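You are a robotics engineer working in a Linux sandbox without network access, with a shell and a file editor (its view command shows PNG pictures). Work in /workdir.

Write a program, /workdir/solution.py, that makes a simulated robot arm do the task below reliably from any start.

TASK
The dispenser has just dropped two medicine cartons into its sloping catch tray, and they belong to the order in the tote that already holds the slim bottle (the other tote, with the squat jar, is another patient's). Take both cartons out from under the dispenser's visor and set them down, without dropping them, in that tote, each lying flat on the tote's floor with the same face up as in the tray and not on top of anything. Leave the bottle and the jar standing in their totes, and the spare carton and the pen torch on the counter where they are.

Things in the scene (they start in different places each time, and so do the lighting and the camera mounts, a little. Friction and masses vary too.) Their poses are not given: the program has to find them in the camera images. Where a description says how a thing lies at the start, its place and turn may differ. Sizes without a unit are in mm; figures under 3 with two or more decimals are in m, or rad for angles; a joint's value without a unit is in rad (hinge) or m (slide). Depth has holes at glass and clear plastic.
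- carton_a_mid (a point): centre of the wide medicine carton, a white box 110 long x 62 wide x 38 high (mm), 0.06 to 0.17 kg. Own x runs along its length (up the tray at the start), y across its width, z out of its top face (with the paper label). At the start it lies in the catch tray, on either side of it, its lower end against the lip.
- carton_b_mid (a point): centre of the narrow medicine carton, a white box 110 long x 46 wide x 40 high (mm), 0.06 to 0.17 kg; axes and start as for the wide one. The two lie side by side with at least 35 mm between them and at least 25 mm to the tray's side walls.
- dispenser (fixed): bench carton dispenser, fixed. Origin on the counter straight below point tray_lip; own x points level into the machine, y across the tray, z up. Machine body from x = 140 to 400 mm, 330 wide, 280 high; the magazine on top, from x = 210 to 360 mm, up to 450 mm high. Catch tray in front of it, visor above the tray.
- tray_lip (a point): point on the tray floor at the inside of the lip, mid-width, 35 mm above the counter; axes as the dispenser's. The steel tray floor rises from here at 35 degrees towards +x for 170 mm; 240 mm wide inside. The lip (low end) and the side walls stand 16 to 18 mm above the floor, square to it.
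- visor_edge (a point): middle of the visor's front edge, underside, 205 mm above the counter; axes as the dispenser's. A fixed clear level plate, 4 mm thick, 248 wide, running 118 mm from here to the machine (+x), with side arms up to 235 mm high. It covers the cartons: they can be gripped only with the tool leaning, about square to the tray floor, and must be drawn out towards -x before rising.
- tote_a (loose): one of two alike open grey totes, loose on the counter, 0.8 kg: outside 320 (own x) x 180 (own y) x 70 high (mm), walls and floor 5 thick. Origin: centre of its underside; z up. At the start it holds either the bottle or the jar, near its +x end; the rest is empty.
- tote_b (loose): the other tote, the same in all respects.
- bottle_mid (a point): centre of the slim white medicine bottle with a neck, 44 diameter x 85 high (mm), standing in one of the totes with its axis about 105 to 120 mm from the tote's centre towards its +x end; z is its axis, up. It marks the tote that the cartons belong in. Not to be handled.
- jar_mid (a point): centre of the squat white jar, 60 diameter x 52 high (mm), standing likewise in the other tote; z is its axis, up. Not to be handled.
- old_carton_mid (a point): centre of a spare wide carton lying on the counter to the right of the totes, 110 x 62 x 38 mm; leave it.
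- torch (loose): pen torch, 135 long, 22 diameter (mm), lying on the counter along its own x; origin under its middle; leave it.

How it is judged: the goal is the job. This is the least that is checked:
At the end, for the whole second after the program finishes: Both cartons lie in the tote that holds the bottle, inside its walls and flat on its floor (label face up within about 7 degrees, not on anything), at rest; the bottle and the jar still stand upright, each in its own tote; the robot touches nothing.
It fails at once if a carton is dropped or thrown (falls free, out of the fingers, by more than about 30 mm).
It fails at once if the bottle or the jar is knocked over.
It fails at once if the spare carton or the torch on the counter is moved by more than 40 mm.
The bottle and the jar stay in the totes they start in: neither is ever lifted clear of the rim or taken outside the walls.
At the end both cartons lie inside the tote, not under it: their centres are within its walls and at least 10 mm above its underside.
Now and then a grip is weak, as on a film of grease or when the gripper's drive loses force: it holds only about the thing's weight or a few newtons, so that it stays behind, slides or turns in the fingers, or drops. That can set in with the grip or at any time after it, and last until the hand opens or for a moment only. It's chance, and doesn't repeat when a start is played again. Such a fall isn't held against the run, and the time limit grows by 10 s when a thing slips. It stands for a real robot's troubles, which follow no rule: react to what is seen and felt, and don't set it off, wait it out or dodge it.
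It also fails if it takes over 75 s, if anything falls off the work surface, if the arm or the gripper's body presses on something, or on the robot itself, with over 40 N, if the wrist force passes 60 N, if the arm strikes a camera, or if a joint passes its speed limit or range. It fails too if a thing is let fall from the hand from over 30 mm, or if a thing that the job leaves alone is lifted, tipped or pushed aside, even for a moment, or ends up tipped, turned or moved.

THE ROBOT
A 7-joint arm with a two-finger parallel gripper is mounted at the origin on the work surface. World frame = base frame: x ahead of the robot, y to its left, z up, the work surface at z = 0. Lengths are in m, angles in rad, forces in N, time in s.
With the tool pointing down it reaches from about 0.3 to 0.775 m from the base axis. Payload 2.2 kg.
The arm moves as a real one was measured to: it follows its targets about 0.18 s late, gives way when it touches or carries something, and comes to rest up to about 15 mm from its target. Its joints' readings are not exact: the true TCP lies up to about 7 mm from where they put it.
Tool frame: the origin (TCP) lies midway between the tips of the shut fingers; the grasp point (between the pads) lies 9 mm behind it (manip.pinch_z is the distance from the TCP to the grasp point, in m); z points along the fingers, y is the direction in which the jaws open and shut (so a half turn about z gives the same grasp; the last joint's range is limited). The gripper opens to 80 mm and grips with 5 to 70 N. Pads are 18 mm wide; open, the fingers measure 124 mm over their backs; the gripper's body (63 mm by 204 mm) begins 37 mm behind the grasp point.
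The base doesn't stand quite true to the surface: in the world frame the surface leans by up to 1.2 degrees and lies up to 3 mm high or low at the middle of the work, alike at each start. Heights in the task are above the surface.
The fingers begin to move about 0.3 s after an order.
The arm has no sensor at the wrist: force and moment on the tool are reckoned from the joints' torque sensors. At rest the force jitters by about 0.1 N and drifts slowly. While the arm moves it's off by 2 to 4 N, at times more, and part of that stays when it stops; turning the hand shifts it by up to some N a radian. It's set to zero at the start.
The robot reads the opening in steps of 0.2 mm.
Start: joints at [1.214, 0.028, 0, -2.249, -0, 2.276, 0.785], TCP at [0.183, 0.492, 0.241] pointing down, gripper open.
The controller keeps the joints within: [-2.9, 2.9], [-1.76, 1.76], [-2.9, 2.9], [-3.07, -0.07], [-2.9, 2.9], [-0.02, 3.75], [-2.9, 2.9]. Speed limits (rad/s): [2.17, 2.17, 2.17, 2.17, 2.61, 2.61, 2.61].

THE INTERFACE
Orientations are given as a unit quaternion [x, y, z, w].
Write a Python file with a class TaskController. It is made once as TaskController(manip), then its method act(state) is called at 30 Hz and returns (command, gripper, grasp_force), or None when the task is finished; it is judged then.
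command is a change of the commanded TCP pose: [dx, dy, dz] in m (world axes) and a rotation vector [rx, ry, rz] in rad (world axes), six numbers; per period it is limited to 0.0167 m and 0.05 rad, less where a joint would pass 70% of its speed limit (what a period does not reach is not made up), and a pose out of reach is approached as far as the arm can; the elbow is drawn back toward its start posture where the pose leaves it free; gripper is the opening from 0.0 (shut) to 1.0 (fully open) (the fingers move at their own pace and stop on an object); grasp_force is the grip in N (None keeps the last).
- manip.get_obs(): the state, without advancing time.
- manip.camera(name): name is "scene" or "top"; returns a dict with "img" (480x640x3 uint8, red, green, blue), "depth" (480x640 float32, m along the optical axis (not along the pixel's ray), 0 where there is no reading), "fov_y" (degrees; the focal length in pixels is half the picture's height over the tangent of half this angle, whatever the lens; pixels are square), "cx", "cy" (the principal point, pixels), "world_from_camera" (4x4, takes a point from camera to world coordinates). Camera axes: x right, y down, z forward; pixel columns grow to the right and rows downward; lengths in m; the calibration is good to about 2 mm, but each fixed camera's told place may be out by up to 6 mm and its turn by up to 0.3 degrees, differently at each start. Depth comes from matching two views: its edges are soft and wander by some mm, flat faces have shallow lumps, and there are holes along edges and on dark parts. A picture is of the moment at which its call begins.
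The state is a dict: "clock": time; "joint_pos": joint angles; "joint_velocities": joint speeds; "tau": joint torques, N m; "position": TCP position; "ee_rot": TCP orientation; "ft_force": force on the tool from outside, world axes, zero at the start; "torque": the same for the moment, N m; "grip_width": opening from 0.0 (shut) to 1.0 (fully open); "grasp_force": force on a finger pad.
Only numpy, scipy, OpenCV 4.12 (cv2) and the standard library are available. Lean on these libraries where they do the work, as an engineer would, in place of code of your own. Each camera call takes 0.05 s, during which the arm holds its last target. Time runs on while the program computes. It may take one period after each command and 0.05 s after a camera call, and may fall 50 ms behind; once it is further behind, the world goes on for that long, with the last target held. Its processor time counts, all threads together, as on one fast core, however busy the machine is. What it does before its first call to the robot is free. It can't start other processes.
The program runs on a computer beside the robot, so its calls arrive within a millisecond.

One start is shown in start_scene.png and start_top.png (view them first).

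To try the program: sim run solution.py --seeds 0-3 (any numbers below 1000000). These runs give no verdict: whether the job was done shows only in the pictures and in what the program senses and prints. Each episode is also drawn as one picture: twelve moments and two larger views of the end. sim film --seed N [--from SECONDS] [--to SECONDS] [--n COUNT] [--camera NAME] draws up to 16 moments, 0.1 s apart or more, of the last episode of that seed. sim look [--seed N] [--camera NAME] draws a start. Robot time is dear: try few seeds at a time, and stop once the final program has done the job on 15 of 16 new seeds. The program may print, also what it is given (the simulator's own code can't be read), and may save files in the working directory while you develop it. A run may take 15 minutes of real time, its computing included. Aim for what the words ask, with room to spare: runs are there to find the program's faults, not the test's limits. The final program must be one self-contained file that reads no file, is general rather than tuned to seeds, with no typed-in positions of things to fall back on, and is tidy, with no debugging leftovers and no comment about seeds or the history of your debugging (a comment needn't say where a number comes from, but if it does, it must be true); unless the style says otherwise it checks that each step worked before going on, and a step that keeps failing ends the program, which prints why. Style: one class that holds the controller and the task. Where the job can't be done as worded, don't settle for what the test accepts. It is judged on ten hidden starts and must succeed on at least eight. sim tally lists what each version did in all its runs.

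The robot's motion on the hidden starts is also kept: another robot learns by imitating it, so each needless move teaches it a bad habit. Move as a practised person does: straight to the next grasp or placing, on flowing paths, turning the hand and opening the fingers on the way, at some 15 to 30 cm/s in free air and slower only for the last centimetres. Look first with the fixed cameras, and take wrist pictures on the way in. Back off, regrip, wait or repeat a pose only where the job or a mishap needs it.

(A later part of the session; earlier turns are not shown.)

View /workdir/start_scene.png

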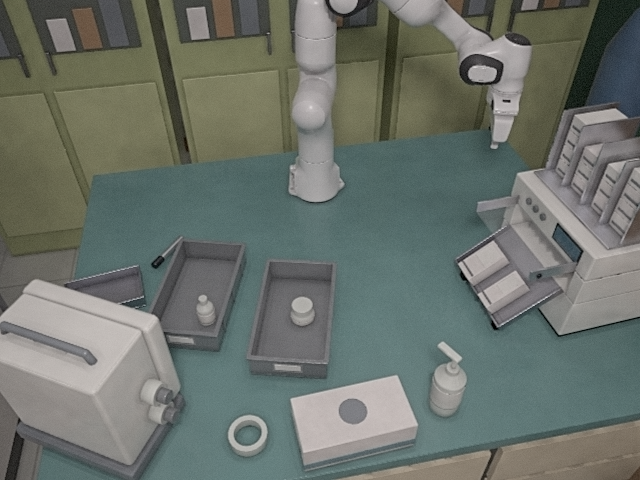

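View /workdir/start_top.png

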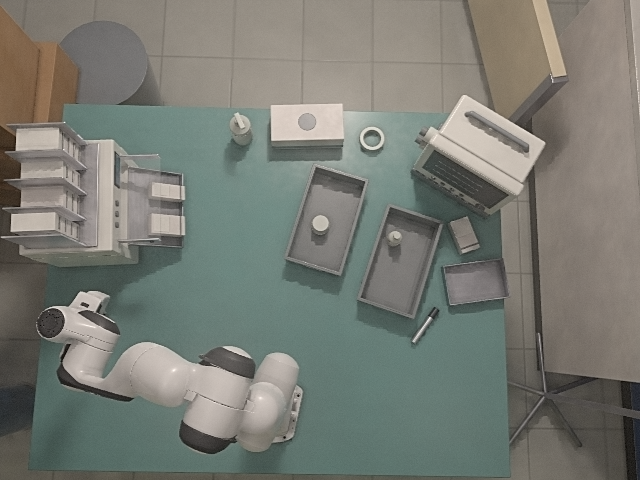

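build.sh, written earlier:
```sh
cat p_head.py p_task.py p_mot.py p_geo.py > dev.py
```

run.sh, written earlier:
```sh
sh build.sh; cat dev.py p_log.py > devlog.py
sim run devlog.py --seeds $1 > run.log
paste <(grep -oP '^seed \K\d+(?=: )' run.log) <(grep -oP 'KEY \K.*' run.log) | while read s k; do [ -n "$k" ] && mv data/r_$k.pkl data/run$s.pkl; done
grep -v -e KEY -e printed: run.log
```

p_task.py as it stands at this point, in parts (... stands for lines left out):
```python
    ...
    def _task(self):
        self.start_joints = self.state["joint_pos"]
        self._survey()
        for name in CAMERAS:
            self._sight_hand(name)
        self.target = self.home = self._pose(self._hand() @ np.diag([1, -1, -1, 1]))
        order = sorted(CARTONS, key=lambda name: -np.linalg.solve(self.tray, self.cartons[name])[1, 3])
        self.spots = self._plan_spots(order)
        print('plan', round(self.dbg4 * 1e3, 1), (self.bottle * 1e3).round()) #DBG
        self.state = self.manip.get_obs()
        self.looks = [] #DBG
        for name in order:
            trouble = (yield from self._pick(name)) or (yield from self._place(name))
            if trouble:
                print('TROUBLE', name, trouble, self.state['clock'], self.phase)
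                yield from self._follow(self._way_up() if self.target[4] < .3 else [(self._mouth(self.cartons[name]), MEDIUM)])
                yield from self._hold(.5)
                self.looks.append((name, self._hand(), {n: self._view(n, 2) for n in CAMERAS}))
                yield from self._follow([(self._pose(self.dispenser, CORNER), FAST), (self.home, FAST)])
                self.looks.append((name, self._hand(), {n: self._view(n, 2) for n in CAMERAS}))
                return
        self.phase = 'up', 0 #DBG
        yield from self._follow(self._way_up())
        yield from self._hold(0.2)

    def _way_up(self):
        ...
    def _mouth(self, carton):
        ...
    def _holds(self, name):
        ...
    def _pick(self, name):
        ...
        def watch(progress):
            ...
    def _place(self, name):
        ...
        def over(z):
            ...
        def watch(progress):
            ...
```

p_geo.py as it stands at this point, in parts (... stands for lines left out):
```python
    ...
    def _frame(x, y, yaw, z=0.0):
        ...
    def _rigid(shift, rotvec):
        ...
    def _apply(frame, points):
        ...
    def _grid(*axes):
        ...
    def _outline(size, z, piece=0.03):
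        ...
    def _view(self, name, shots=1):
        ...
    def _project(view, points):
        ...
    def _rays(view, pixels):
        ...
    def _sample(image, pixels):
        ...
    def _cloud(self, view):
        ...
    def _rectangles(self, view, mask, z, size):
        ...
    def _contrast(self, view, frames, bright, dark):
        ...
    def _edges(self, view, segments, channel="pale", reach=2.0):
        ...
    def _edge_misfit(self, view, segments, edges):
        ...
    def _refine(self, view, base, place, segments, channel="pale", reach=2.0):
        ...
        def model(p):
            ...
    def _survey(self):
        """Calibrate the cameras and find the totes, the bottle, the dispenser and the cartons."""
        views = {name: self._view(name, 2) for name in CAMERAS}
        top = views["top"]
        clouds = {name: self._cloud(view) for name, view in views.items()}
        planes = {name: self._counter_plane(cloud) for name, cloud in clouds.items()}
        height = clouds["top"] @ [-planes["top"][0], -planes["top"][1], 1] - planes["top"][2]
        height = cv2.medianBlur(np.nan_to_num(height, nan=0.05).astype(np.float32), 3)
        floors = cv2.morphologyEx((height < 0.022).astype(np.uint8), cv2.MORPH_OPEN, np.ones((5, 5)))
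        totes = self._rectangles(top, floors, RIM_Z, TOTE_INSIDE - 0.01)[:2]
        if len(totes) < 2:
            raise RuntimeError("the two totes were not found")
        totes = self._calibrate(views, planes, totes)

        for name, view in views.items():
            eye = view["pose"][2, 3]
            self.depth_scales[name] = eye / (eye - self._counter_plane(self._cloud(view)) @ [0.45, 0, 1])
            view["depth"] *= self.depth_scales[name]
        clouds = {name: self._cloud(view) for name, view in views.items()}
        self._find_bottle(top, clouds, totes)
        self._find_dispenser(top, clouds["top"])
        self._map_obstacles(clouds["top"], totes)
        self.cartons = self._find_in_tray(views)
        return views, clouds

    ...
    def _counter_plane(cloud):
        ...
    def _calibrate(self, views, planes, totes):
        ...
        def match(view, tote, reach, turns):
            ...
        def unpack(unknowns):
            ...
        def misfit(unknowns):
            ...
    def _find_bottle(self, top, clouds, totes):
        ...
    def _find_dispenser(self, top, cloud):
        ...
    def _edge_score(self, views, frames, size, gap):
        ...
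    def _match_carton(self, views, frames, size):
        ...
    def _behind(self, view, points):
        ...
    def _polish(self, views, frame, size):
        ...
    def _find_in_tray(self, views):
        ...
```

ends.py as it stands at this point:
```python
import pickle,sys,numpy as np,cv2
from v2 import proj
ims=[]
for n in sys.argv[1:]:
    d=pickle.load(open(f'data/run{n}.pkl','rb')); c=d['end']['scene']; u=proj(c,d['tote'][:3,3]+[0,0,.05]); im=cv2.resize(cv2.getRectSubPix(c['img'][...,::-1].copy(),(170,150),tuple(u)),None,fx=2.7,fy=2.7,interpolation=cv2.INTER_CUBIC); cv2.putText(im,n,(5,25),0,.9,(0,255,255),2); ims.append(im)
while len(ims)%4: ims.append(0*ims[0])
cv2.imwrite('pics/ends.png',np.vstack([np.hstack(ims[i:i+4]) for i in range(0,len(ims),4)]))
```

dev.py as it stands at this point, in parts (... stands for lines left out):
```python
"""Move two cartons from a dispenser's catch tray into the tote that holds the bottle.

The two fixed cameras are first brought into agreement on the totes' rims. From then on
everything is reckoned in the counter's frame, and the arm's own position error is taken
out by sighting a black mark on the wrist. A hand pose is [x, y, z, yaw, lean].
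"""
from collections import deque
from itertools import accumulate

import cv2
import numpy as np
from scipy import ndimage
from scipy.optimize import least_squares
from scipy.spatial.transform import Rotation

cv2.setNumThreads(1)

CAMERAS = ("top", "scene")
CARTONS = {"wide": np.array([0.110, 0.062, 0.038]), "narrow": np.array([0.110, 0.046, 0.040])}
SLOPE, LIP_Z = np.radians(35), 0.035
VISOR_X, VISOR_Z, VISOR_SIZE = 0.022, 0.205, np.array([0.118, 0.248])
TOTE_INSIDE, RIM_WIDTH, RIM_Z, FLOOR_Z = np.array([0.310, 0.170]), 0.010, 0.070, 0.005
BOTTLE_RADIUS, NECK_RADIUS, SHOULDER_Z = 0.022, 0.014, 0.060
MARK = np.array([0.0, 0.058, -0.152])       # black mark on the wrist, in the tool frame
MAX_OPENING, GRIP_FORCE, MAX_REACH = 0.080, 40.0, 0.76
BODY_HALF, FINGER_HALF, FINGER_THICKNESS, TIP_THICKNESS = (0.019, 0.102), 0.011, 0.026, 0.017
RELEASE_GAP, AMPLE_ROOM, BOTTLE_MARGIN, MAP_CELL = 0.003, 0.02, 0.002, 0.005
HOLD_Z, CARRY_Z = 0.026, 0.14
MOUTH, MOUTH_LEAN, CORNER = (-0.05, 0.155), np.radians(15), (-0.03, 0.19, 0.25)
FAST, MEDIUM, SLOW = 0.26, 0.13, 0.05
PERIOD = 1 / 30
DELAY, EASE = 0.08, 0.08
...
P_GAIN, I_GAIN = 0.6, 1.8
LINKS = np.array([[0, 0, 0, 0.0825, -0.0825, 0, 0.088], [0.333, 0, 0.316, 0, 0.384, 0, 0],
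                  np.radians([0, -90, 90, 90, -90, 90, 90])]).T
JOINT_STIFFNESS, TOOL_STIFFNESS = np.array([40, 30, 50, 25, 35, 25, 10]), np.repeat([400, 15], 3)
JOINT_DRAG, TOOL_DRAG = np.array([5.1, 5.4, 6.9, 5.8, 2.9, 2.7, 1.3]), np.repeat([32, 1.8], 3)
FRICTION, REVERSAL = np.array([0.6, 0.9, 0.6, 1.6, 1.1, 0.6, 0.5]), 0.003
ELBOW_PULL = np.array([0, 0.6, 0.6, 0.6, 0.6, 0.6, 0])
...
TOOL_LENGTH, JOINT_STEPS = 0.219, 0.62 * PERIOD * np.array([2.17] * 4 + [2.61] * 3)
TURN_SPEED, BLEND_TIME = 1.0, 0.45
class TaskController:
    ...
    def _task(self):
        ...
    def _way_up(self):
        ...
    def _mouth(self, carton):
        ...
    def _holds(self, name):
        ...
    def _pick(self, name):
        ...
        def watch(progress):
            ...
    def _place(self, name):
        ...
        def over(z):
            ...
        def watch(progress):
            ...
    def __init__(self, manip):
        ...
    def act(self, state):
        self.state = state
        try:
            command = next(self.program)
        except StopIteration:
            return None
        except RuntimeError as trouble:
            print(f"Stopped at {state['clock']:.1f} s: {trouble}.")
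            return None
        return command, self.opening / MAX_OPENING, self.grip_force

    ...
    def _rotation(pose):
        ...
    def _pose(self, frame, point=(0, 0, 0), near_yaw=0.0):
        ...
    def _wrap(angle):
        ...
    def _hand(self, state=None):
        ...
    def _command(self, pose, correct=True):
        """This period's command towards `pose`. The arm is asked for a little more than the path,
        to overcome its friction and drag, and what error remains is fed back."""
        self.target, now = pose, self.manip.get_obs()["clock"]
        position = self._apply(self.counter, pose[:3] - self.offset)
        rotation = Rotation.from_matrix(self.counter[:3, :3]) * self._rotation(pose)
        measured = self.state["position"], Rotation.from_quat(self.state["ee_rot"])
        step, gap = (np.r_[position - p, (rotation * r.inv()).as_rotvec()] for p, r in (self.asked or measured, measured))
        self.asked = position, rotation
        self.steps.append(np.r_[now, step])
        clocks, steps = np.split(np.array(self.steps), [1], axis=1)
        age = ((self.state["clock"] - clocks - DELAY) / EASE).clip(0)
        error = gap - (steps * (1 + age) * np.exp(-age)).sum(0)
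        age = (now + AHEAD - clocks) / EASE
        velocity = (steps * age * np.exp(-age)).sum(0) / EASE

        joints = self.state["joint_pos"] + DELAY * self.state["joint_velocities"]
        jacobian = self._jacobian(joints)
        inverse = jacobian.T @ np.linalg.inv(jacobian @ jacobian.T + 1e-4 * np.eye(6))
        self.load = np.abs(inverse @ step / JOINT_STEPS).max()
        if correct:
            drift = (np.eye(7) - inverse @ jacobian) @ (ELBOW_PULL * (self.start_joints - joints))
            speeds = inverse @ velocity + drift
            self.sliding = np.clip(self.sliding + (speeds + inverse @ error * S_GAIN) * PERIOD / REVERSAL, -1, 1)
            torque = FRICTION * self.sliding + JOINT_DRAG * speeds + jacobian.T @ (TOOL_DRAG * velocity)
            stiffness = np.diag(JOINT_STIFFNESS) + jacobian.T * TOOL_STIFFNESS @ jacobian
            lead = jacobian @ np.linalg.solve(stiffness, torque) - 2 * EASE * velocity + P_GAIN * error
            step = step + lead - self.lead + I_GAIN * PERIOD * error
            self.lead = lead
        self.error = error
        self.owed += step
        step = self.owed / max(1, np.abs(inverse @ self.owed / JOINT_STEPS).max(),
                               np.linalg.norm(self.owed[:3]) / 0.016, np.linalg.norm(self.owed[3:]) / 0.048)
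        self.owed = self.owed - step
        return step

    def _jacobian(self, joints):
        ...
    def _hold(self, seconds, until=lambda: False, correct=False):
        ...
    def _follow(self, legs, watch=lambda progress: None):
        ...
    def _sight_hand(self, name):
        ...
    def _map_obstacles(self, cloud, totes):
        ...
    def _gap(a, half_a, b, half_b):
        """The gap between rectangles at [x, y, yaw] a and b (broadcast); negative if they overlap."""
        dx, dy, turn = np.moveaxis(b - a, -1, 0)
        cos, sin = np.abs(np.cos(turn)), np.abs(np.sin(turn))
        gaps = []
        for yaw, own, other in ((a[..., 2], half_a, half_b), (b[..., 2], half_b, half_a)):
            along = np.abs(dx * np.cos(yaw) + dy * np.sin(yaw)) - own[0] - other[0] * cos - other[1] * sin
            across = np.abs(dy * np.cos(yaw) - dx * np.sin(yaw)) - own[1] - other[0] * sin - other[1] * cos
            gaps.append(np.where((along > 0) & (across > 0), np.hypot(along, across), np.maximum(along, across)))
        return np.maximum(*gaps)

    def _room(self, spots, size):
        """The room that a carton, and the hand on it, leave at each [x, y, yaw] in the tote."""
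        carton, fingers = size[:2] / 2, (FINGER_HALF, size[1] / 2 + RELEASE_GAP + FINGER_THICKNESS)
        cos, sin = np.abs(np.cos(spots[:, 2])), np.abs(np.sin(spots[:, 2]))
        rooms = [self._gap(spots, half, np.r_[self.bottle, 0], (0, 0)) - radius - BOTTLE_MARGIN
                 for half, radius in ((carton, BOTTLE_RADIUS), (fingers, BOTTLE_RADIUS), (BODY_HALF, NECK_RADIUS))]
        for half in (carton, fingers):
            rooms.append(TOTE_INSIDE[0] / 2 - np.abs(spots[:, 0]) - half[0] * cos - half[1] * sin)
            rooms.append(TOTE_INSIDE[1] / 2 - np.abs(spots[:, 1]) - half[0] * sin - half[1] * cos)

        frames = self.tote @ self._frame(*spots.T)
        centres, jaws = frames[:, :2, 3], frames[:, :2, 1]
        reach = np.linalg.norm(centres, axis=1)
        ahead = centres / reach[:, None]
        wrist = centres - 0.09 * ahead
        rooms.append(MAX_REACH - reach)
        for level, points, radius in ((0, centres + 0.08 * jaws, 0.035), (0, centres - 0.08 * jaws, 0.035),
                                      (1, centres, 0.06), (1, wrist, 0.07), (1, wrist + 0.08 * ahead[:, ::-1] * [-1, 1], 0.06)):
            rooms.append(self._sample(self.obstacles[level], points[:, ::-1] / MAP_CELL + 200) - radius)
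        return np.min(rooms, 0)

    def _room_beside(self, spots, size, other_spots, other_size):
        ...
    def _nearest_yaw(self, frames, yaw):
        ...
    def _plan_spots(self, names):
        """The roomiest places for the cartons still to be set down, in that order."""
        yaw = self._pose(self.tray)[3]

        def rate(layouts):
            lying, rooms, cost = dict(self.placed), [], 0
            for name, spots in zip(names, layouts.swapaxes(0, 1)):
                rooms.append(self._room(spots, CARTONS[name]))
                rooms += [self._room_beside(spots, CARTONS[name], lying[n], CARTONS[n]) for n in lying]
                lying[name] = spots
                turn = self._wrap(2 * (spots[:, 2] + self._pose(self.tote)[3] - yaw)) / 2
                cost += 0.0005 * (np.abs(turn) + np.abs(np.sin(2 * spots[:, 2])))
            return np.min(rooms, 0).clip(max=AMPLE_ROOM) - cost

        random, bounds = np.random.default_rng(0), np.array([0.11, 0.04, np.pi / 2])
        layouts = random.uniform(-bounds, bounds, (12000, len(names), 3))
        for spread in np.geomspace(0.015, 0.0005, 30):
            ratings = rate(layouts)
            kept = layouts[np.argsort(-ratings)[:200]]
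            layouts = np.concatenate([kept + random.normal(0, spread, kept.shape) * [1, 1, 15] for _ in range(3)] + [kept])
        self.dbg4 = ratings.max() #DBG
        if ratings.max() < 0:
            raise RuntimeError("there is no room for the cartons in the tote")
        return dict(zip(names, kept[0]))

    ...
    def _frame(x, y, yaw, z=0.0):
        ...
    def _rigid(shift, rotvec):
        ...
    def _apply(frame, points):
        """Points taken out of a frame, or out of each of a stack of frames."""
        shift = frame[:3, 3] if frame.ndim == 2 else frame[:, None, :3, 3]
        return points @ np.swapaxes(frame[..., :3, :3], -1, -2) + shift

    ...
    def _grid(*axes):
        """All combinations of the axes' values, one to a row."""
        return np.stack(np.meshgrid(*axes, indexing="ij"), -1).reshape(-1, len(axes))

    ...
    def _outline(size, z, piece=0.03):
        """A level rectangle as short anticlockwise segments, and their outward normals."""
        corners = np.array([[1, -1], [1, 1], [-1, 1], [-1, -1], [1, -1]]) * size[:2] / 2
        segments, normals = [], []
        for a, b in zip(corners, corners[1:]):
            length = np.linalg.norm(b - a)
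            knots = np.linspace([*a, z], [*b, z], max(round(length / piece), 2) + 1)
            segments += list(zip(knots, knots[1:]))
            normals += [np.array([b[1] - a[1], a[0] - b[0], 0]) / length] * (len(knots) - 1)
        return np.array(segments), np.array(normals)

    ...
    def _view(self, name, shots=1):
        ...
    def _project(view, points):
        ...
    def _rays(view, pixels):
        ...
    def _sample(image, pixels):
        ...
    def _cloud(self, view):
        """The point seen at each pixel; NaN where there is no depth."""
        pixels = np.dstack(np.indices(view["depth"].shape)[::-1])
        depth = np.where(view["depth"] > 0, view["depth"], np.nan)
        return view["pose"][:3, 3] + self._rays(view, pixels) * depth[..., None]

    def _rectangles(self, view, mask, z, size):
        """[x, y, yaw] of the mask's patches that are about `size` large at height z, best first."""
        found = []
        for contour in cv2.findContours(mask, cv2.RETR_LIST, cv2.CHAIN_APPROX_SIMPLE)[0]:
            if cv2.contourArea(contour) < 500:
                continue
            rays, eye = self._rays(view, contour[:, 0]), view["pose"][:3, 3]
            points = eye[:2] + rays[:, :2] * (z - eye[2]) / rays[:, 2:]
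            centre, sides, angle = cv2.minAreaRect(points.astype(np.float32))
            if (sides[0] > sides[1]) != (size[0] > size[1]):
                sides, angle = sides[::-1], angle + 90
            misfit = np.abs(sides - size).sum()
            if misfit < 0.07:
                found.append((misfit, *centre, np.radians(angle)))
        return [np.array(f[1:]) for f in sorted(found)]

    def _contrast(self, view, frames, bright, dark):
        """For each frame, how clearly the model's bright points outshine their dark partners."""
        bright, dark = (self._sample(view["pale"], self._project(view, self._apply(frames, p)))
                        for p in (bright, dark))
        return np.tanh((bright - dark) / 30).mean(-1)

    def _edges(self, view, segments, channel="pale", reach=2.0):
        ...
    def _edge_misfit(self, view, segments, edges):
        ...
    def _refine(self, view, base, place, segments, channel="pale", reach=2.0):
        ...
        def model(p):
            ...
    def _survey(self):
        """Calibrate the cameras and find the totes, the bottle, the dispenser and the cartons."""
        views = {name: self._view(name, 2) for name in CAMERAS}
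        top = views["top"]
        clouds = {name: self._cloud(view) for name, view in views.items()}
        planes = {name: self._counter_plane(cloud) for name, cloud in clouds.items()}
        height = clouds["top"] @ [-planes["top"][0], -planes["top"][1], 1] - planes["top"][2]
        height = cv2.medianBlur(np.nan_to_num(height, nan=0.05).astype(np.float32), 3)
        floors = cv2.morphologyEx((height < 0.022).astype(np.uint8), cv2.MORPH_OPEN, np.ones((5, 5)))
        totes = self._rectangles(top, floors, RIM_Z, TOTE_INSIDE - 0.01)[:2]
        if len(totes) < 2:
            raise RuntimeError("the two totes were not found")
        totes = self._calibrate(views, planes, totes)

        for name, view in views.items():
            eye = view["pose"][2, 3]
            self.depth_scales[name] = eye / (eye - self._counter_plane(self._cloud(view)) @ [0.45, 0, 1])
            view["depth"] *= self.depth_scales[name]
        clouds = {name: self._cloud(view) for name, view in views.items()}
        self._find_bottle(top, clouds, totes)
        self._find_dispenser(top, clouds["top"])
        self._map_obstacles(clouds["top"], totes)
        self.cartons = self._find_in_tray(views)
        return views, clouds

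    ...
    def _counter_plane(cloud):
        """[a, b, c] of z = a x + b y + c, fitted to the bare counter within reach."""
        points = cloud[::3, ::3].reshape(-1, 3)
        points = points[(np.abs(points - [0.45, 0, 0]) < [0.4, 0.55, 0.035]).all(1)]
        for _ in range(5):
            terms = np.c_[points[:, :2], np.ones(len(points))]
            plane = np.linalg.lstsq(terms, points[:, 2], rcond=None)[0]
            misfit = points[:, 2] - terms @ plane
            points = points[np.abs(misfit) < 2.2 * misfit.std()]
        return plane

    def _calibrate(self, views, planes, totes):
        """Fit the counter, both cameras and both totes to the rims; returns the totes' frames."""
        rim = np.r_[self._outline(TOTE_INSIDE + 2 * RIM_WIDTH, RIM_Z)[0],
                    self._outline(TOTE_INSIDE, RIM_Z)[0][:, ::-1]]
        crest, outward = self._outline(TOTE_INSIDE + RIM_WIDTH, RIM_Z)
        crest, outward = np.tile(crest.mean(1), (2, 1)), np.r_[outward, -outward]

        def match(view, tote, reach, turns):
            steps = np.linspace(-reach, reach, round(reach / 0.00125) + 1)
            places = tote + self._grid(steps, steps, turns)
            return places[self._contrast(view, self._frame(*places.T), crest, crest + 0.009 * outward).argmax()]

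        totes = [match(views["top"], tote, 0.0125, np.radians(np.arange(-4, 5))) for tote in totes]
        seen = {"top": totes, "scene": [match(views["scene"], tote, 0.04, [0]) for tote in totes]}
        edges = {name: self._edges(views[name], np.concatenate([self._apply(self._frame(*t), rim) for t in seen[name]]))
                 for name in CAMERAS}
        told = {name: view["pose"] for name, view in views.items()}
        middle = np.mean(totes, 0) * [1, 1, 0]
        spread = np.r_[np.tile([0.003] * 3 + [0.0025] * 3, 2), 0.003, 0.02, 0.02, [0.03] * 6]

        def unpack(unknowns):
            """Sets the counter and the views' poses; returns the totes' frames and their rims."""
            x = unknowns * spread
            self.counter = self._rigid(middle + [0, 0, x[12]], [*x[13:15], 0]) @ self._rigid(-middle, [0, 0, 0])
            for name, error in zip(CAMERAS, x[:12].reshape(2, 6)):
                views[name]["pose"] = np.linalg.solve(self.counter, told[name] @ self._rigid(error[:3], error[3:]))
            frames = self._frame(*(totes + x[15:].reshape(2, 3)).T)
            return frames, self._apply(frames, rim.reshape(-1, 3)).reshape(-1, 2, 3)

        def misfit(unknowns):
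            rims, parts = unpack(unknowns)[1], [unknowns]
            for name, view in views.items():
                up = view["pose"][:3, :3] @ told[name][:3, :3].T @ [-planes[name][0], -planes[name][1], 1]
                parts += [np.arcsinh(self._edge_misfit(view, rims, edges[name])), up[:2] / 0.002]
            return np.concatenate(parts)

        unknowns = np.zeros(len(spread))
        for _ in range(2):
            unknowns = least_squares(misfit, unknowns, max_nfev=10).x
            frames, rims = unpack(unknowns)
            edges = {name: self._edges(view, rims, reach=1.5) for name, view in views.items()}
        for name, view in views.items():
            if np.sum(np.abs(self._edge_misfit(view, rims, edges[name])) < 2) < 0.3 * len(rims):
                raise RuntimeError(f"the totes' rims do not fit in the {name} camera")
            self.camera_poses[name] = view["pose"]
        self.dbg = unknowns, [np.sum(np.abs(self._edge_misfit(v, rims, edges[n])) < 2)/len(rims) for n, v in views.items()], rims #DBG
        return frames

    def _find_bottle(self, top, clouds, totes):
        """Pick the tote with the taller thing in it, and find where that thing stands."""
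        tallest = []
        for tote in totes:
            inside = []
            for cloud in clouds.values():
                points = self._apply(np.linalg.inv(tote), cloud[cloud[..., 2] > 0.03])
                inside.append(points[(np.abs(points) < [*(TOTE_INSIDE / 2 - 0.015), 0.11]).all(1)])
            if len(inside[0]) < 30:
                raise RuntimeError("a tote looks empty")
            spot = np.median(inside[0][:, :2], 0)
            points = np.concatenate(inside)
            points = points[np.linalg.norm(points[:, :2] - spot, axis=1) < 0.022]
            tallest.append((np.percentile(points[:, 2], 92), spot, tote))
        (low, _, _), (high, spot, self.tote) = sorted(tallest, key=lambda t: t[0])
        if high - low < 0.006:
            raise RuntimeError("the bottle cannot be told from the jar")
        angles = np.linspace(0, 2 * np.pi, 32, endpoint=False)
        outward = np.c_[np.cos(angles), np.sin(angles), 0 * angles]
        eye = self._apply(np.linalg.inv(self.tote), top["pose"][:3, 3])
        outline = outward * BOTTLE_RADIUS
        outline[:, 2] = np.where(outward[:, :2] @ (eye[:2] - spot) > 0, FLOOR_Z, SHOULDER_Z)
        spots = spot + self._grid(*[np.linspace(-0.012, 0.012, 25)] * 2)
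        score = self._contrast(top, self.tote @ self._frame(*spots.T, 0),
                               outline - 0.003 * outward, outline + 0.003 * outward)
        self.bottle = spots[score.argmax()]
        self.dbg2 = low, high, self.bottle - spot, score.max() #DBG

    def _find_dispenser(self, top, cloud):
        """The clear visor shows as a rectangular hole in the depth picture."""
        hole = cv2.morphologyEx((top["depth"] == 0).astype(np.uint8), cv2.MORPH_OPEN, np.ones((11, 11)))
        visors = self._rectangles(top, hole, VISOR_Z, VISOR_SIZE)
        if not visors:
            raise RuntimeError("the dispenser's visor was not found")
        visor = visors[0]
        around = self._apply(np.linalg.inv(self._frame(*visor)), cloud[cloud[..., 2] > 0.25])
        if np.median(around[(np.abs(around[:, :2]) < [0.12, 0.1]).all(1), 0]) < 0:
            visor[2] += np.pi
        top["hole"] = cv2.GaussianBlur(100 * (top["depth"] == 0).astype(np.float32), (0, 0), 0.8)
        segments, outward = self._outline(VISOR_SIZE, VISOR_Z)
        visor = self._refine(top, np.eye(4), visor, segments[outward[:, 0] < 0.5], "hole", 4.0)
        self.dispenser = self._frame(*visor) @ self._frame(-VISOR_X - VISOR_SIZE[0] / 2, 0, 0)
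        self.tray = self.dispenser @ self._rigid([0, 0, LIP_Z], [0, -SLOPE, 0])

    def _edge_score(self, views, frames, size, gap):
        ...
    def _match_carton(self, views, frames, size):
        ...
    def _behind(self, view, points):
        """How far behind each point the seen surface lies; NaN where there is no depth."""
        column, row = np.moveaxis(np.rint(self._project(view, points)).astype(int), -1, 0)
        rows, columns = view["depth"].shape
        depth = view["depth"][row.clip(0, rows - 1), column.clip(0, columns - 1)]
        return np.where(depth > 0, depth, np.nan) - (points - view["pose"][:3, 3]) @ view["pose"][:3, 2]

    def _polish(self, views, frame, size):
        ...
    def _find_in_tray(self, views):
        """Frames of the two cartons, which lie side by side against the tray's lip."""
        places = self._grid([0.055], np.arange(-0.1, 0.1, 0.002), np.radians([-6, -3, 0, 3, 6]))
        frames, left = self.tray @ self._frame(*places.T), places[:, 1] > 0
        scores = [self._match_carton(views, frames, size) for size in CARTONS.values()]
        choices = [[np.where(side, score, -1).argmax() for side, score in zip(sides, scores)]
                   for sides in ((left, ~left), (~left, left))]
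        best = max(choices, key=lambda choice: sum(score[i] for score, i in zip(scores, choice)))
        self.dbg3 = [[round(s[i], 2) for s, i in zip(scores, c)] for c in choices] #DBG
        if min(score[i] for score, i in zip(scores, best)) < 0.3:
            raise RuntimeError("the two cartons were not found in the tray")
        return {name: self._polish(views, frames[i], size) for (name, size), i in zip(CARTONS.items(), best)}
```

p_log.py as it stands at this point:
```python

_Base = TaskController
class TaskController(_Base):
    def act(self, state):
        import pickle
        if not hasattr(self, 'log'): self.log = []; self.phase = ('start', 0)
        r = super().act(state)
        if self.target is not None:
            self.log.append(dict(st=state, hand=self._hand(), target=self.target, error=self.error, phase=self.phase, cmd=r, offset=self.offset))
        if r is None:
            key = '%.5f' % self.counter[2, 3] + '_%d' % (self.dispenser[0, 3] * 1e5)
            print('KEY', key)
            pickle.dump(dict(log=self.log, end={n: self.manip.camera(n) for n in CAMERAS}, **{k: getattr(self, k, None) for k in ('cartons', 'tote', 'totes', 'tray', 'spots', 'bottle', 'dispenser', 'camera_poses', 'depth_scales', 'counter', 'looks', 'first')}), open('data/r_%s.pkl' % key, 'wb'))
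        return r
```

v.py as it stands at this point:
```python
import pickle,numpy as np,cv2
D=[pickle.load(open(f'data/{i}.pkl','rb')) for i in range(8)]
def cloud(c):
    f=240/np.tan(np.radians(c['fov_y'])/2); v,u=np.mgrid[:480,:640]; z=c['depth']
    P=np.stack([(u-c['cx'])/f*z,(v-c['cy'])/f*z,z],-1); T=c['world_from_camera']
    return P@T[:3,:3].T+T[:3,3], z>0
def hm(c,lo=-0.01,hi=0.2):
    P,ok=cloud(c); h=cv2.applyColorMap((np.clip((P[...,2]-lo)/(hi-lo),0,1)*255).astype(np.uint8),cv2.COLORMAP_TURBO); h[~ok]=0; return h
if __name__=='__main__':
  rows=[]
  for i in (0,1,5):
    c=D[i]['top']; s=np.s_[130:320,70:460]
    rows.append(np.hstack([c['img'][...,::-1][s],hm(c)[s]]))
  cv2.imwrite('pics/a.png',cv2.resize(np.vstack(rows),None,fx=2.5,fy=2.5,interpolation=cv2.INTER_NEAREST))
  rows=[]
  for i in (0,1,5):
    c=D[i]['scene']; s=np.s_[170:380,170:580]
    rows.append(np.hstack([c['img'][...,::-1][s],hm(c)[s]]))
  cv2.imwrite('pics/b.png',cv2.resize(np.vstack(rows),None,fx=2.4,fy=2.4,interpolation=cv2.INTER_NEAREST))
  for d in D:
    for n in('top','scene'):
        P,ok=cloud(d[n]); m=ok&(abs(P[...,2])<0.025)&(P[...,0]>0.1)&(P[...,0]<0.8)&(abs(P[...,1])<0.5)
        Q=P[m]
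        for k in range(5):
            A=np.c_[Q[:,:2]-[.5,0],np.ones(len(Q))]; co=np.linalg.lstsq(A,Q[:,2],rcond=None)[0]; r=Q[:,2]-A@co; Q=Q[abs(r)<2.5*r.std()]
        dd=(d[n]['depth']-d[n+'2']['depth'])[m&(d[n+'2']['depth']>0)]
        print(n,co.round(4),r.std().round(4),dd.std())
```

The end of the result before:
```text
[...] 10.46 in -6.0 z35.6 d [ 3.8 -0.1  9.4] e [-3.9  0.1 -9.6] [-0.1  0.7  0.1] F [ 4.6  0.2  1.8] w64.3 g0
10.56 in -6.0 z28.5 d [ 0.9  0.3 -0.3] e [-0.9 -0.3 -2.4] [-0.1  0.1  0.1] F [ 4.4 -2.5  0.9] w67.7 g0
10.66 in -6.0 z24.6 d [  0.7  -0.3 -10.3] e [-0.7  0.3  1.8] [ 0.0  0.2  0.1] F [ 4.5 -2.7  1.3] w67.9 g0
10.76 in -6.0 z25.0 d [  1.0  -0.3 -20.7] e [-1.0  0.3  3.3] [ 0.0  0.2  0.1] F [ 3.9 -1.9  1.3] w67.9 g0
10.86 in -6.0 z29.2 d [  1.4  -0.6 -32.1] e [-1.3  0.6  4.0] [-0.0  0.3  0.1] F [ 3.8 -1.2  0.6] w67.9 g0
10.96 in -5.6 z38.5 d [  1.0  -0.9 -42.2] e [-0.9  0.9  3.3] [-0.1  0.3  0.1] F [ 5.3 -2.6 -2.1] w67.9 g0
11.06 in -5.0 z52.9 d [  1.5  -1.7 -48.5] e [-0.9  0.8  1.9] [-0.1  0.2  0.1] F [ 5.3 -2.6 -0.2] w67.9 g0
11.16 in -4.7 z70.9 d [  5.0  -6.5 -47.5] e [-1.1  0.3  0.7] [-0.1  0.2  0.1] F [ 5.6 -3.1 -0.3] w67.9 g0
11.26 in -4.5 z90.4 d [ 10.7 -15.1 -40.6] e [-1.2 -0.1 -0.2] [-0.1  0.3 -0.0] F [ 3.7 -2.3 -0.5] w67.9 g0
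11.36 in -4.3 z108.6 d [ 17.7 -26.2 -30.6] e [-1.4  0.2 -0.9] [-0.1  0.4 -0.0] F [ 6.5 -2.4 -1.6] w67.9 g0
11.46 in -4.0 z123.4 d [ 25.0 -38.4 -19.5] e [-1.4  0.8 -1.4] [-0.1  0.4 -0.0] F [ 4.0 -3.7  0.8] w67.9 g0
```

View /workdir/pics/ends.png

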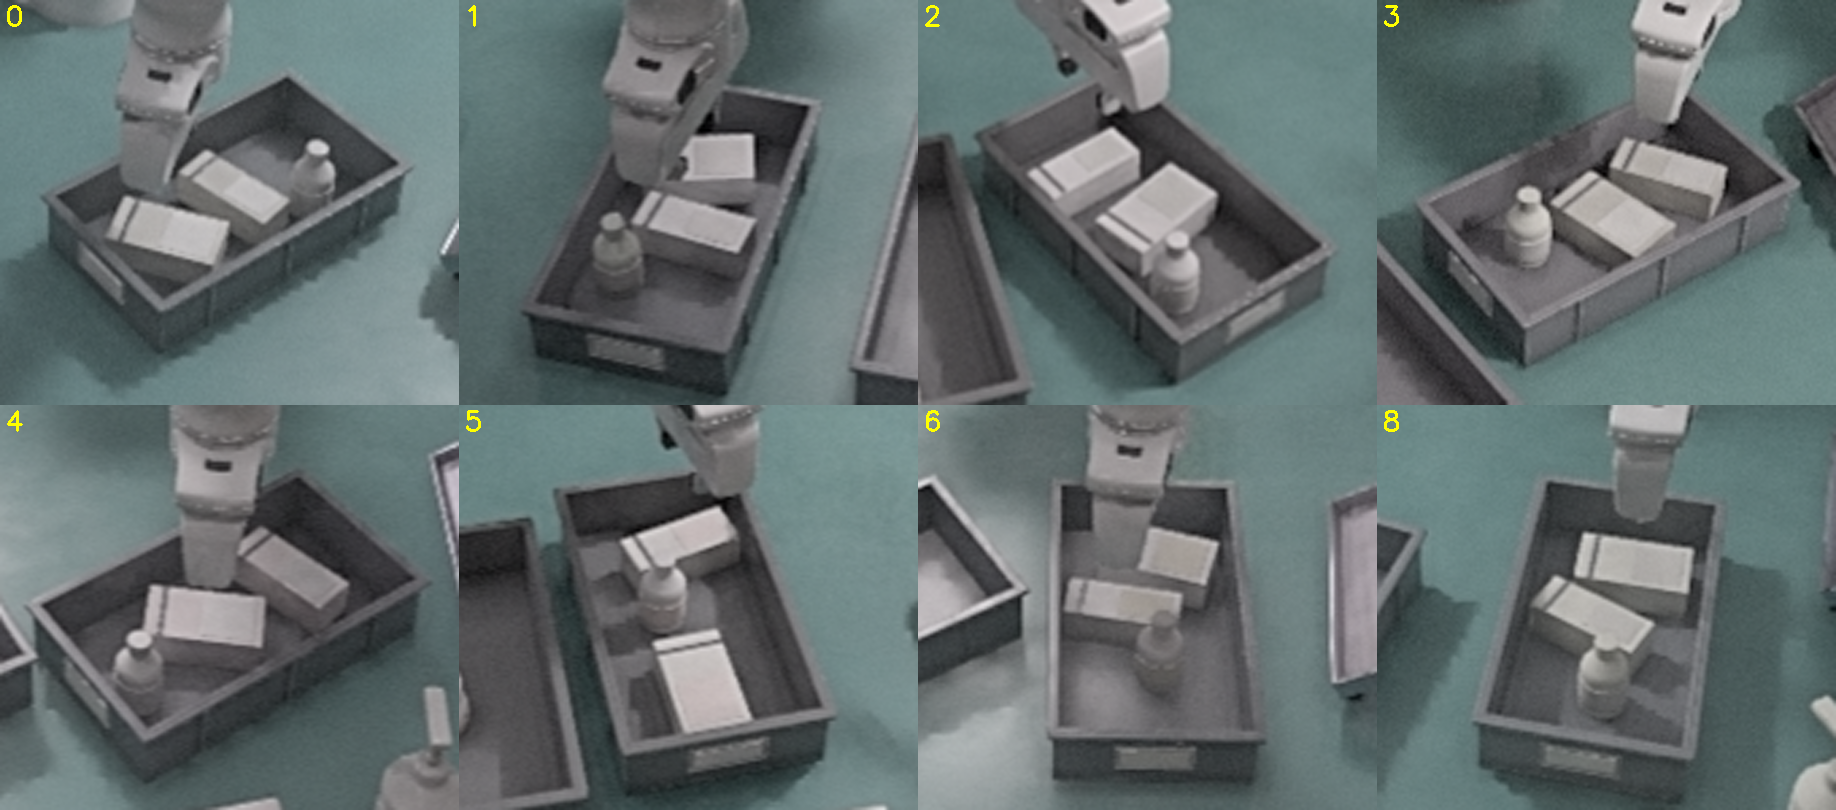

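```bash
cd /workdir; cat > p_drop.py <<'E'

_Base2 = TaskController
class TaskController(_Base2):
    def act(self, state):
        r = super().act(state)
        if r is None: return r
        if not hasattr(self, 'drop'):
            g = np.random.default_rng(int(self.dispenser[0, 3] * 1e3)); self.drop = g.uniform(0.0, 2.9); self.dropn = g.integers(2); self.dropt = None
            print('will drop', self.dropn, round(self.drop, 2))
        if self.dropt is None and self.phase[0] == 'carry' and len(self.placed) == self.dropn and self.phase[1] > self.drop:
            self.dropt = state['clock']; self.dropw = state['grip_width'] + 0.025
        if self.dropt is not None and state['clock'] < self.dropt + 0.3: return r[0], self.dropw, r[2]
        return r
E
sed -i 's/cat dev.py p_log.py/cat dev.py p_log.py $2/' run.sh
sed -i 's/^        self._survey()/        self.first = self._survey()[0]/' p_task.py; sed -i 's/^        self._find_bottle(top, clouds, totes)/        self.totes = totes\n&/' p_geo.py
sh run.sh 40-47 p_drop.py | grep -v drawn
```

```text
seed 40: ran (19.75 s, 0.23 s of it while the program computed)
  peaks (forces smoothed over 0.04 s; joint_speed as a share of its limit): {'wrist_N': 4.29, 'joint_speed': 0.52}
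    plan 10.8 [-26. -23.]
    will drop 1 0.47
    down wide None 30.2
    TROUBLE narrow slipped 14.4167 ('carry', np.float64(2.1583347091635825))
seed 41: ran (22.02 s, 0.29 s of it while the program computed)
  peaks (forces smoothed over 0.04 s; joint_speed as a share of its limit): {'wrist_N': 8.6, 'joint_speed': 0.55}
    plan 18.7 [-13.  39.]
    will drop 1 2.84
    down wide touched 30.6
    TROUBLE narrow slipped 15.625 ('carry', np.float64(3.8802408468516107))
seed 42: ran (11.14 s, 0.28 s of it while the program computed)
  peaks (forces smoothed over 0.04 s; joint_speed as a share of its limit): {'wrist_N': 2.43, 'joint_speed': 0.62}
    plan 15.2 [-79. -34.]
    will drop 0 0.86
    TROUBLE wide slipped 6.075 ('carry', np.float64(2.206879179571107))
seed 43: ran (13.3 s, 0.3 s of it while the program computed)
  peaks (forces smoothed over 0.04 s; joint_speed as a share of its limit): {'wrist_N': 1.47, 'joint_speed': 0.62}
    plan 16.4 [-99.   6.]
    will drop 0 2.47
    TROUBLE narrow slipped 7.5 ('carry', np.float64(2.9536690251697406))
seed 44: ran (20.32 s, 0.24 s of it while the program computed)
  peaks (forces smoothed over 0.04 s; joint_speed as a share of its limit): {'wrist_N': 10.03, 'joint_speed': 0.69}
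    plan 13.9 [ 20. -29.]
    will drop 1 0.05
    down narrow None 30.0
    TROUBLE wide slipped 15.125 ('carry', np.float64(2.019284983721443))
seed 45: ran (12.5 s, 0.3 s of it while the program computed)
  peaks (forces smoothed over 0.04 s; joint_speed as a share of its limit): {'wrist_N': 2.51, 'joint_speed': 0.61}
    plan 19.7 [105. -42.]
    will drop 0 2.15
    TROUBLE narrow slipped 6.8667 ('carry', np.float64(2.4811064905879485))
seed 46: ran (19.27 s, 0.15 s of it while the program computed)
  peaks (forces smoothed over 0.04 s; joint_speed as a share of its limit): {'wrist_N': 6.32, 'joint_speed': 0.53}
    plan 17.4 [ 93. -24.]
    will drop 1 0.25
    down wide None 30.4
    TROUBLE narrow slipped 13.8333 ('carry', np.float64(2.1275972809297437))
seed 47: ran (20.57 s, 0.27 s of it while the program computed)
  peaks (forces smoothed over 0.04 s; joint_speed as a share of its limit): {'wrist_N': 5.75, 'joint_speed': 0.57}
    plan 12.5 [-23. -25.]
    will drop 1 2.51
    down wide None 29.8
    sight scene 10.32 [-1.70120191  0.09142181] 7.1 [0.9199579  2.69698933 0.70261583]
    TROUBLE narrow slipped 14.6667 ('carry', np.float64(3.294437337103002))
8 run
```

```bash
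cd /workdir; cat > drops.py <<'E'
import pickle,sys,numpy as np,cv2
ims=[]
for n in sys.argv[1:]:
    d=pickle.load(open(f'data/run{n}.pkl','rb')); im=cv2.resize(d['end']['scene']['img'][170:400,130:570,::-1],None,fx=1.45,fy=1.45,interpolation=cv2.INTER_CUBIC); cv2.putText(im,n,(5,25),0,.9,(0,255,255),2); ims.append(im)
while len(ims)%3: ims.append(0*ims[0])
cv2.imwrite('pics/ends.png',np.vstack([np.hstack(ims[i:i+3]) for i in range(0,len(ims),3)]))
E
python3 drops.py 40 41 42 43 44 45 46 47
```

View /workdir/pics/ends.png

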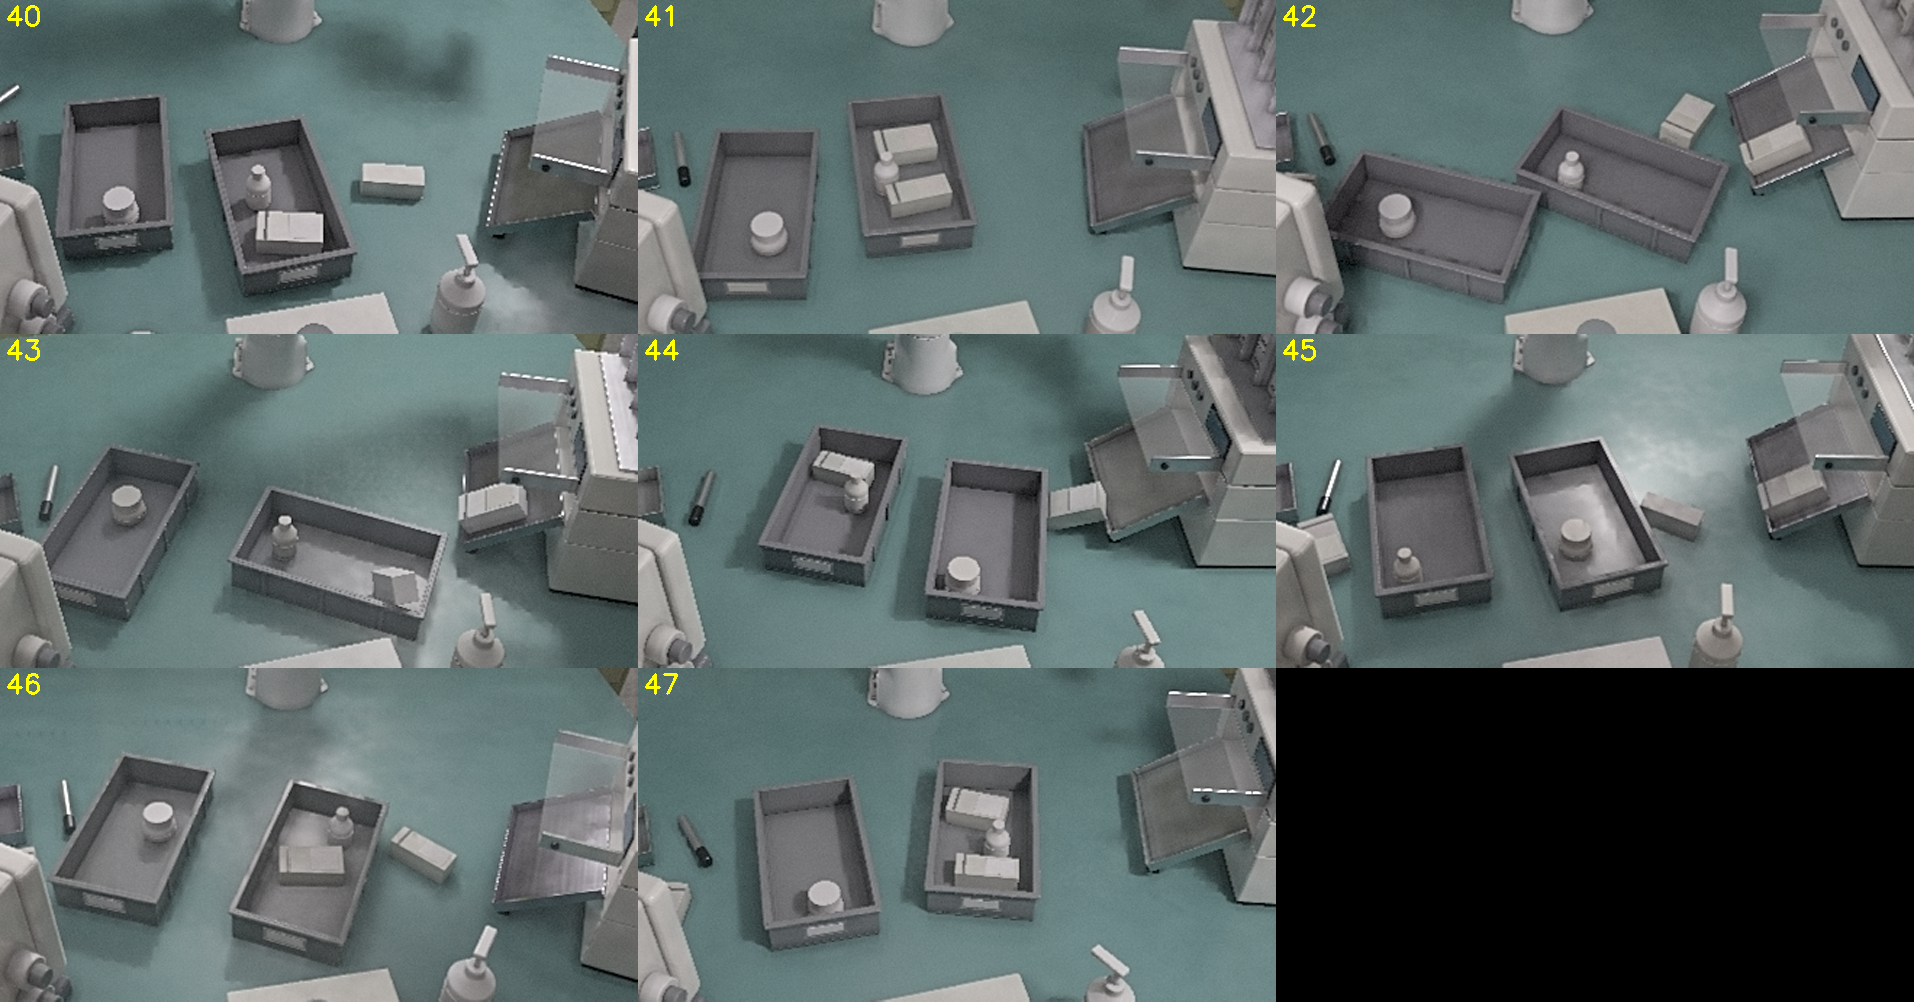

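```bash
cd /workdir; mkdir -p old; cp p_*.py old/; cat > src.py <<'E'
"""Move two cartons from a dispenser's catch tray into the tote that holds the bottle.

The two fixed cameras are first brought into agreement on the totes' rims. From then on
everything is reckoned in the counter's frame, and the arm's own position error is taken
out by sighting a black mark on the wrist. The cartons are gripped shallowly, so that the
gripper's body stays above the tote's rim when they are set on its floor.

A frame is a 4x4 matrix; a carton's has its origin at the centre and z out of the label.
A grasp is a frame at the TCP with y across the jaws and z pointing back up the tool.
A pose is the same as [x, y, z, yaw, pitch, roll]; a leg of a path is (pose, speed).
"""
from collections import deque
from itertools import accumulate

import cv2
import numpy as np
from scipy import ndimage
from scipy.optimize import least_squares
from scipy.spatial import cKDTree
from scipy.spatial.transform import Rotation

cv2.setNumThreads(1)

# The things in the scene
CAMERAS = ("top", "scene")
CARTONS = {"wide": np.array([0.110, 0.062, 0.038]), "narrow": np.array([0.110, 0.046, 0.040])}
STRIPE_X = 0.043                                # a dark stripe crosses the label face this far from its middle
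SLOPE, LIP_Z = np.radians(35), 0.035
VISOR_X, VISOR_Z, VISOR_SIZE = 0.022, 0.205, np.array([0.118, 0.248])
TOTE_INSIDE, RIM_WIDTH, RIM_Z, FLOOR_Z = np.array([0.310, 0.170]), 0.010, 0.070, 0.005
BOTTLE_RADIUS, NECK_RADIUS, SHOULDER_Z = 0.022, 0.014, 0.060

# The hand
MARK = np.array([0.0, 0.058, -0.152])           # the black mark on the wrist, in the tool frame
MAX_OPENING, MAX_REACH = 0.080, 0.76
FULL_GRIP, FIRM_GRIP, LIGHT_GRIP = 70.0, 45.0, 5.0
BODY_HALF = (0.019, 0.102)                      # the gripper's body, next to the fingers
FINGER_HALF, FINGER_THICKNESS, TIP_THICKNESS = 0.011, 0.026, 0.017

# The arm: its links as (length, rise, twist), and a model of how it follows its targets
LINKS = np.array([[0, 0, 0, 0.0825, -0.0825, 0, 0.088], [0.333, 0, 0.316, 0, 0.384, 0, 0],
                  np.radians([0, -90, 90, 90, -90, 90, 90])]).T
TOOL_LENGTH = 0.219
PERIOD = 1 / 30
JOINT_STEPS = 0.62 * PERIOD * np.array([2.17] * 4 + [2.61] * 3)
DELAY, EASE = 0.08, 0.08                        # a dead time, then two first-order lags
JOINT_STIFFNESS, TOOL_STIFFNESS = np.array([40, 30, 50, 25, 35, 25, 10]), np.repeat([400, 15], 3)
JOINT_DRAG, TOOL_DRAG = np.array([5.1, 5.4, 6.9, 5.8, 2.9, 2.7, 1.3]), np.repeat([32, 1.8], 3)
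FRICTION, REVERSAL = np.array([0.6, 0.9, 0.6, 1.6, 1.1, 0.6, 0.5]), 0.003
ELBOW_PULL = np.array([0, 0.6, 0.6, 0.6, 0.6, 0.6, 0])
P_GAIN, I_GAIN = 0.6, 1.8

# The way of working
HOLD_Z = 0.025                                  # the fingertips above a held carton's underside
RELEASE_GAP, AMPLE_ROOM, BOTTLE_MARGIN = 0.003, 0.020, 0.002
CARRY_Z, HIGH_Z = 0.14, 0.25
MOUTH_X, MOUTH_Z, MOUTH_LEAN = -0.05, 0.155, np.radians(15)    # in front of the visor
CORNER = np.array([-0.03, 0.19, HIGH_Z])        # clear of the visor's side arm, in the dispenser's frame
FAST, MEDIUM, SLOW, TURN_SPEED, BLEND_TIME = 0.26, 0.13, 0.05, 1.0, 0.45
MAP_CELL, MAP_HALF = 0.005, 200
MAX_MISHAPS = 4


class TaskController:

    def __init__(self, manip):
        self.manip = manip
        self.random = np.random.default_rng(0)
        self.links = np.array([self._rigid([length, 0, 0], [twist, 0, 0]) for length, _, twist in LINKS])
        self.camera_poses, self.depth_scales = {}, {}
        self.counter = np.eye(4)                # world from counter
        self.offset = np.zeros(3)               # the hand's seen position less its reported one
        self.offset_variance = 0.006 ** 2 * np.eye(3)
        self.sighted_at = None

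        self.state = None
        self.forces = deque(maxlen=30)
        self.opening, self.grip_force = MAX_OPENING, FIRM_GRIP
        self.target = None                      # the pose now asked for
        self.asked = None                       # the same, as the arm's position and rotation
        self.steps = deque(maxlen=24)           # the path's last steps, each with its time
        self.load = 0.0                         # the last of them as a share of the joints' speed limits
        self.sliding = np.zeros(7)              # which way each joint is meant to turn, -1 to 1
        self.error, self.lead, self.owed = np.zeros((3, 6))

        self.cartons = {}                       # where each carton is believed to be
        self.in_tray, self.placed, self.unchecked = set(CARTONS), set(), set()
        self.spots = {}                         # [x, y, yaw] in the tote for each carton
        self.program = self._task()

    def act(self, state):
        self.state = state
        self.forces.append(state["ft_force"])
        try:
            command = next(self.program)
        except StopIteration:
            return None
        except RuntimeError as trouble:
            print(f"Stopped at {state['clock']:.1f} s: {trouble}.")
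            return None
        return command, self.opening / MAX_OPENING, self.grip_force

    # ------------------------------------------------------------------ the task

    def _task(self):
        """Each step returns None, or a mishap: (the carton's name, what happened to it)."""
        self.start_joints = self.state["joint_pos"]
        self._survey()
        for camera in CAMERAS:
            self._sight_hand(camera)
        self.target = self.lookout = self._pose(self._hand() @ np.diag([1, -1, -1, 1]))
        order = sorted(CARTONS, key=lambda name: -np.linalg.solve(self.tray, self.cartons[name])[1, 3])
        if not self._plan_spots(order):
            raise RuntimeError("there is no room for the cartons in the tote")
        self.state = self.manip.get_obs()

        mishaps = 0
        while self.unchecked or len(self.placed) < len(order):
            waiting = [name for name in order if name not in self.placed]
            mishap = yield from (self._transfer(waiting[0]) if waiting else self._withdraw())
            if mishap:
                mishaps += 1
                print(f"At {self.state['clock']:.1f} s the {mishap[0]} carton {mishap[1]}.")
                if mishaps > MAX_MISHAPS:
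                    raise RuntimeError("too many mishaps")
                yield from self._find_again(mishap[0], order)
            elif waiting and waiting[0] not in self.placed:
                yield from self._find_again(waiting[0], order)
            if self.state["clock"] > 75 + 10 * mishaps:
                raise RuntimeError("the time is up")
        print(f"Both cartons lie in the bottle's tote at {self.state['clock']:.1f} s.")

    def _transfer(self, name):
        """Take a carton to the tote or, if it lies awkwardly, to a better lie on the counter."""
        grasp, rest = (self._grasps(name)[0], None) if name in self.in_tray else self._plan_regrasp(name)
        pick = self.cartons[name] @ grasp
        width = CARTONS[name] @ np.abs(grasp[:3, 1])
        if name in self.in_tray:
            way_in = self._route(self._mouth(pick), CARRY_Z)
            way_out = [(self._pose(pick, (0.002, 0, 0.05)), MEDIUM), (self._mouth(pick), 0.8 * FAST)]
        else:
            way_in = self._route(self._raised(self._pose(pick, (0, 0, 0.08))), HIGH_Z)
            way_in.append((self._pose(pick, (0, 0, 0.08)), FAST))
            way_out = [(self._pose(pick, (0, 0, 0.05)), MEDIUM), (self._raised(self._pose(pick, (0, 0, 0.08))), FAST)]
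        height = CARRY_Z if name in self.in_tray else HIGH_Z
        if rest is None:
            place = self._tote_grasp(name, way_out[-1][0][3])
        else:
            place = rest @ grasp

        for _ in range(3):
            mishap = yield from self._pick(name, pick, width, way_in)
            if mishap:
                return mishap
            event = yield from self._carry(pick, place, way_out, height)
            if event != "stayed":
                break
            print(f"At {self.state['clock']:.1f} s the grip on the {name} carton was weak: gripping again.")
            yield from self._let_go_at(pick, width)
            way_in = []
        else:
            raise RuntimeError(f"the {name} carton cannot be held")

        if event == "blocked":
            rest = self._plan_rest(name, [grasp])[1]
            event = yield from self._carry(None, rest @ grasp, [(self._raised(self.target), MEDIUM)], HIGH_Z)
            if event is None:
                event = "could not be lowered into the tote"
                yield from self._release()
        if event:
            return name, event
        yield from self._release()
        self.in_tray.discard(name)
        if rest is None:
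            self.cartons[name] = self.tote @ self._frame(*self.spots[name], FLOOR_Z + CARTONS[name][2] / 2)
            self.placed.add(name)
            self.unchecked.add(name)
        return None

    def _pick(self, name, pick, width, way_in):
        """Go to the grasp and close. On the way the hand is sighted, and the carton last set down is checked."""
        legs = way_in + [(self._pose(pick, (0, 0, 0.05)), MEDIUM), (self._pose(pick, (0, 0, 0.02)), 0.7 * MEDIUM)]
        legs = (legs if way_in else []) + [(self._pose(pick), SLOW)]
        sightings = list(zip(len(legs) - np.array([3.5, 3.1, 2.7, 2.3]), 2 * CAMERAS)) if way_in else []
        self.grip_force = FIRM_GRIP

        def watch(progress):
            self.phase = 'in', progress - len(legs) #DBG
            hand = self._hand()[:3, 3]
            to_go = np.linalg.norm(hand - pick[:3, 3])
            if to_go < 0.005:
                self.opening = 0.0
            elif hand[2] > 0.12 and self.opening:
                self.opening = min(MAX_OPENING, width + 0.02)
            if to_go < 0.045 and self._resistance(pick[:3, 2]) > 10:
                self._give_way(pick[:3, 2])
                return name, "was struck by a finger"
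            if self.unchecked and progress > len(legs) - 3.8:
                return self._check_placed()
            if sightings and progress > sightings[0][0]:
                self._sight_hand(sightings.pop(0)[1])
            return None

        mishap = yield from self._follow(legs, watch)
        if mishap:
            return mishap
        self.opening = 0.0
        self.phase = 'close', 0 #DBG
        yield from self._hold(1.0, lambda: self.state["grasp_force"] > 0.7 * FIRM_GRIP, correct=True)
        return (name, "was missed") if abs(self._width() - width) > 0.008 else None

    def _carry(self, pick, place, way_out, height):
        """Carry the held carton until it stands on its support. Returns None, or what went wrong."""
        end, width = self._pose(place), self._width()
        legs = way_out + [(self._raised(end, height), FAST), (self._raised(end, end[2] + 0.025), MEDIUM),
                          (self._raised(end, end[2] - 0.015), SLOW)]
        sightings = list(zip(len(way_out) + np.array([0.8, 0.95]), CAMERAS))
        grips = deque([FIRM_GRIP] * 3, maxlen=3)

        def watch(progress):
            self.phase = 'carry', progress #DBG
            hand = self._hand()[:3, 3]
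            grips.append(self.state["grasp_force"])
            lost, weak = self._width() < width - 0.004, max(grips) < 0.5 * FIRM_GRIP
            if pick is not None and (lost or weak) and np.linalg.norm(hand - pick[:3, 3]) < 0.025:
                return "stayed"
            if lost:
                return "slipped out of the fingers"
            if weak:
                self.grip_force = FULL_GRIP
            if progress > len(way_out) + 1.2:
                early = hand[2] - end[2]
                if self._resistance([0, 0, 1]) > (10 if early > 0.045 else 8 if early > 0.012 else 5):
                    return "blocked" if early > 0.045 else "touched"
            elif sightings and progress > sightings[0][0]:
                self._sight_hand(sightings.pop(0)[1])
            return None

        event = yield from self._follow(legs, watch)
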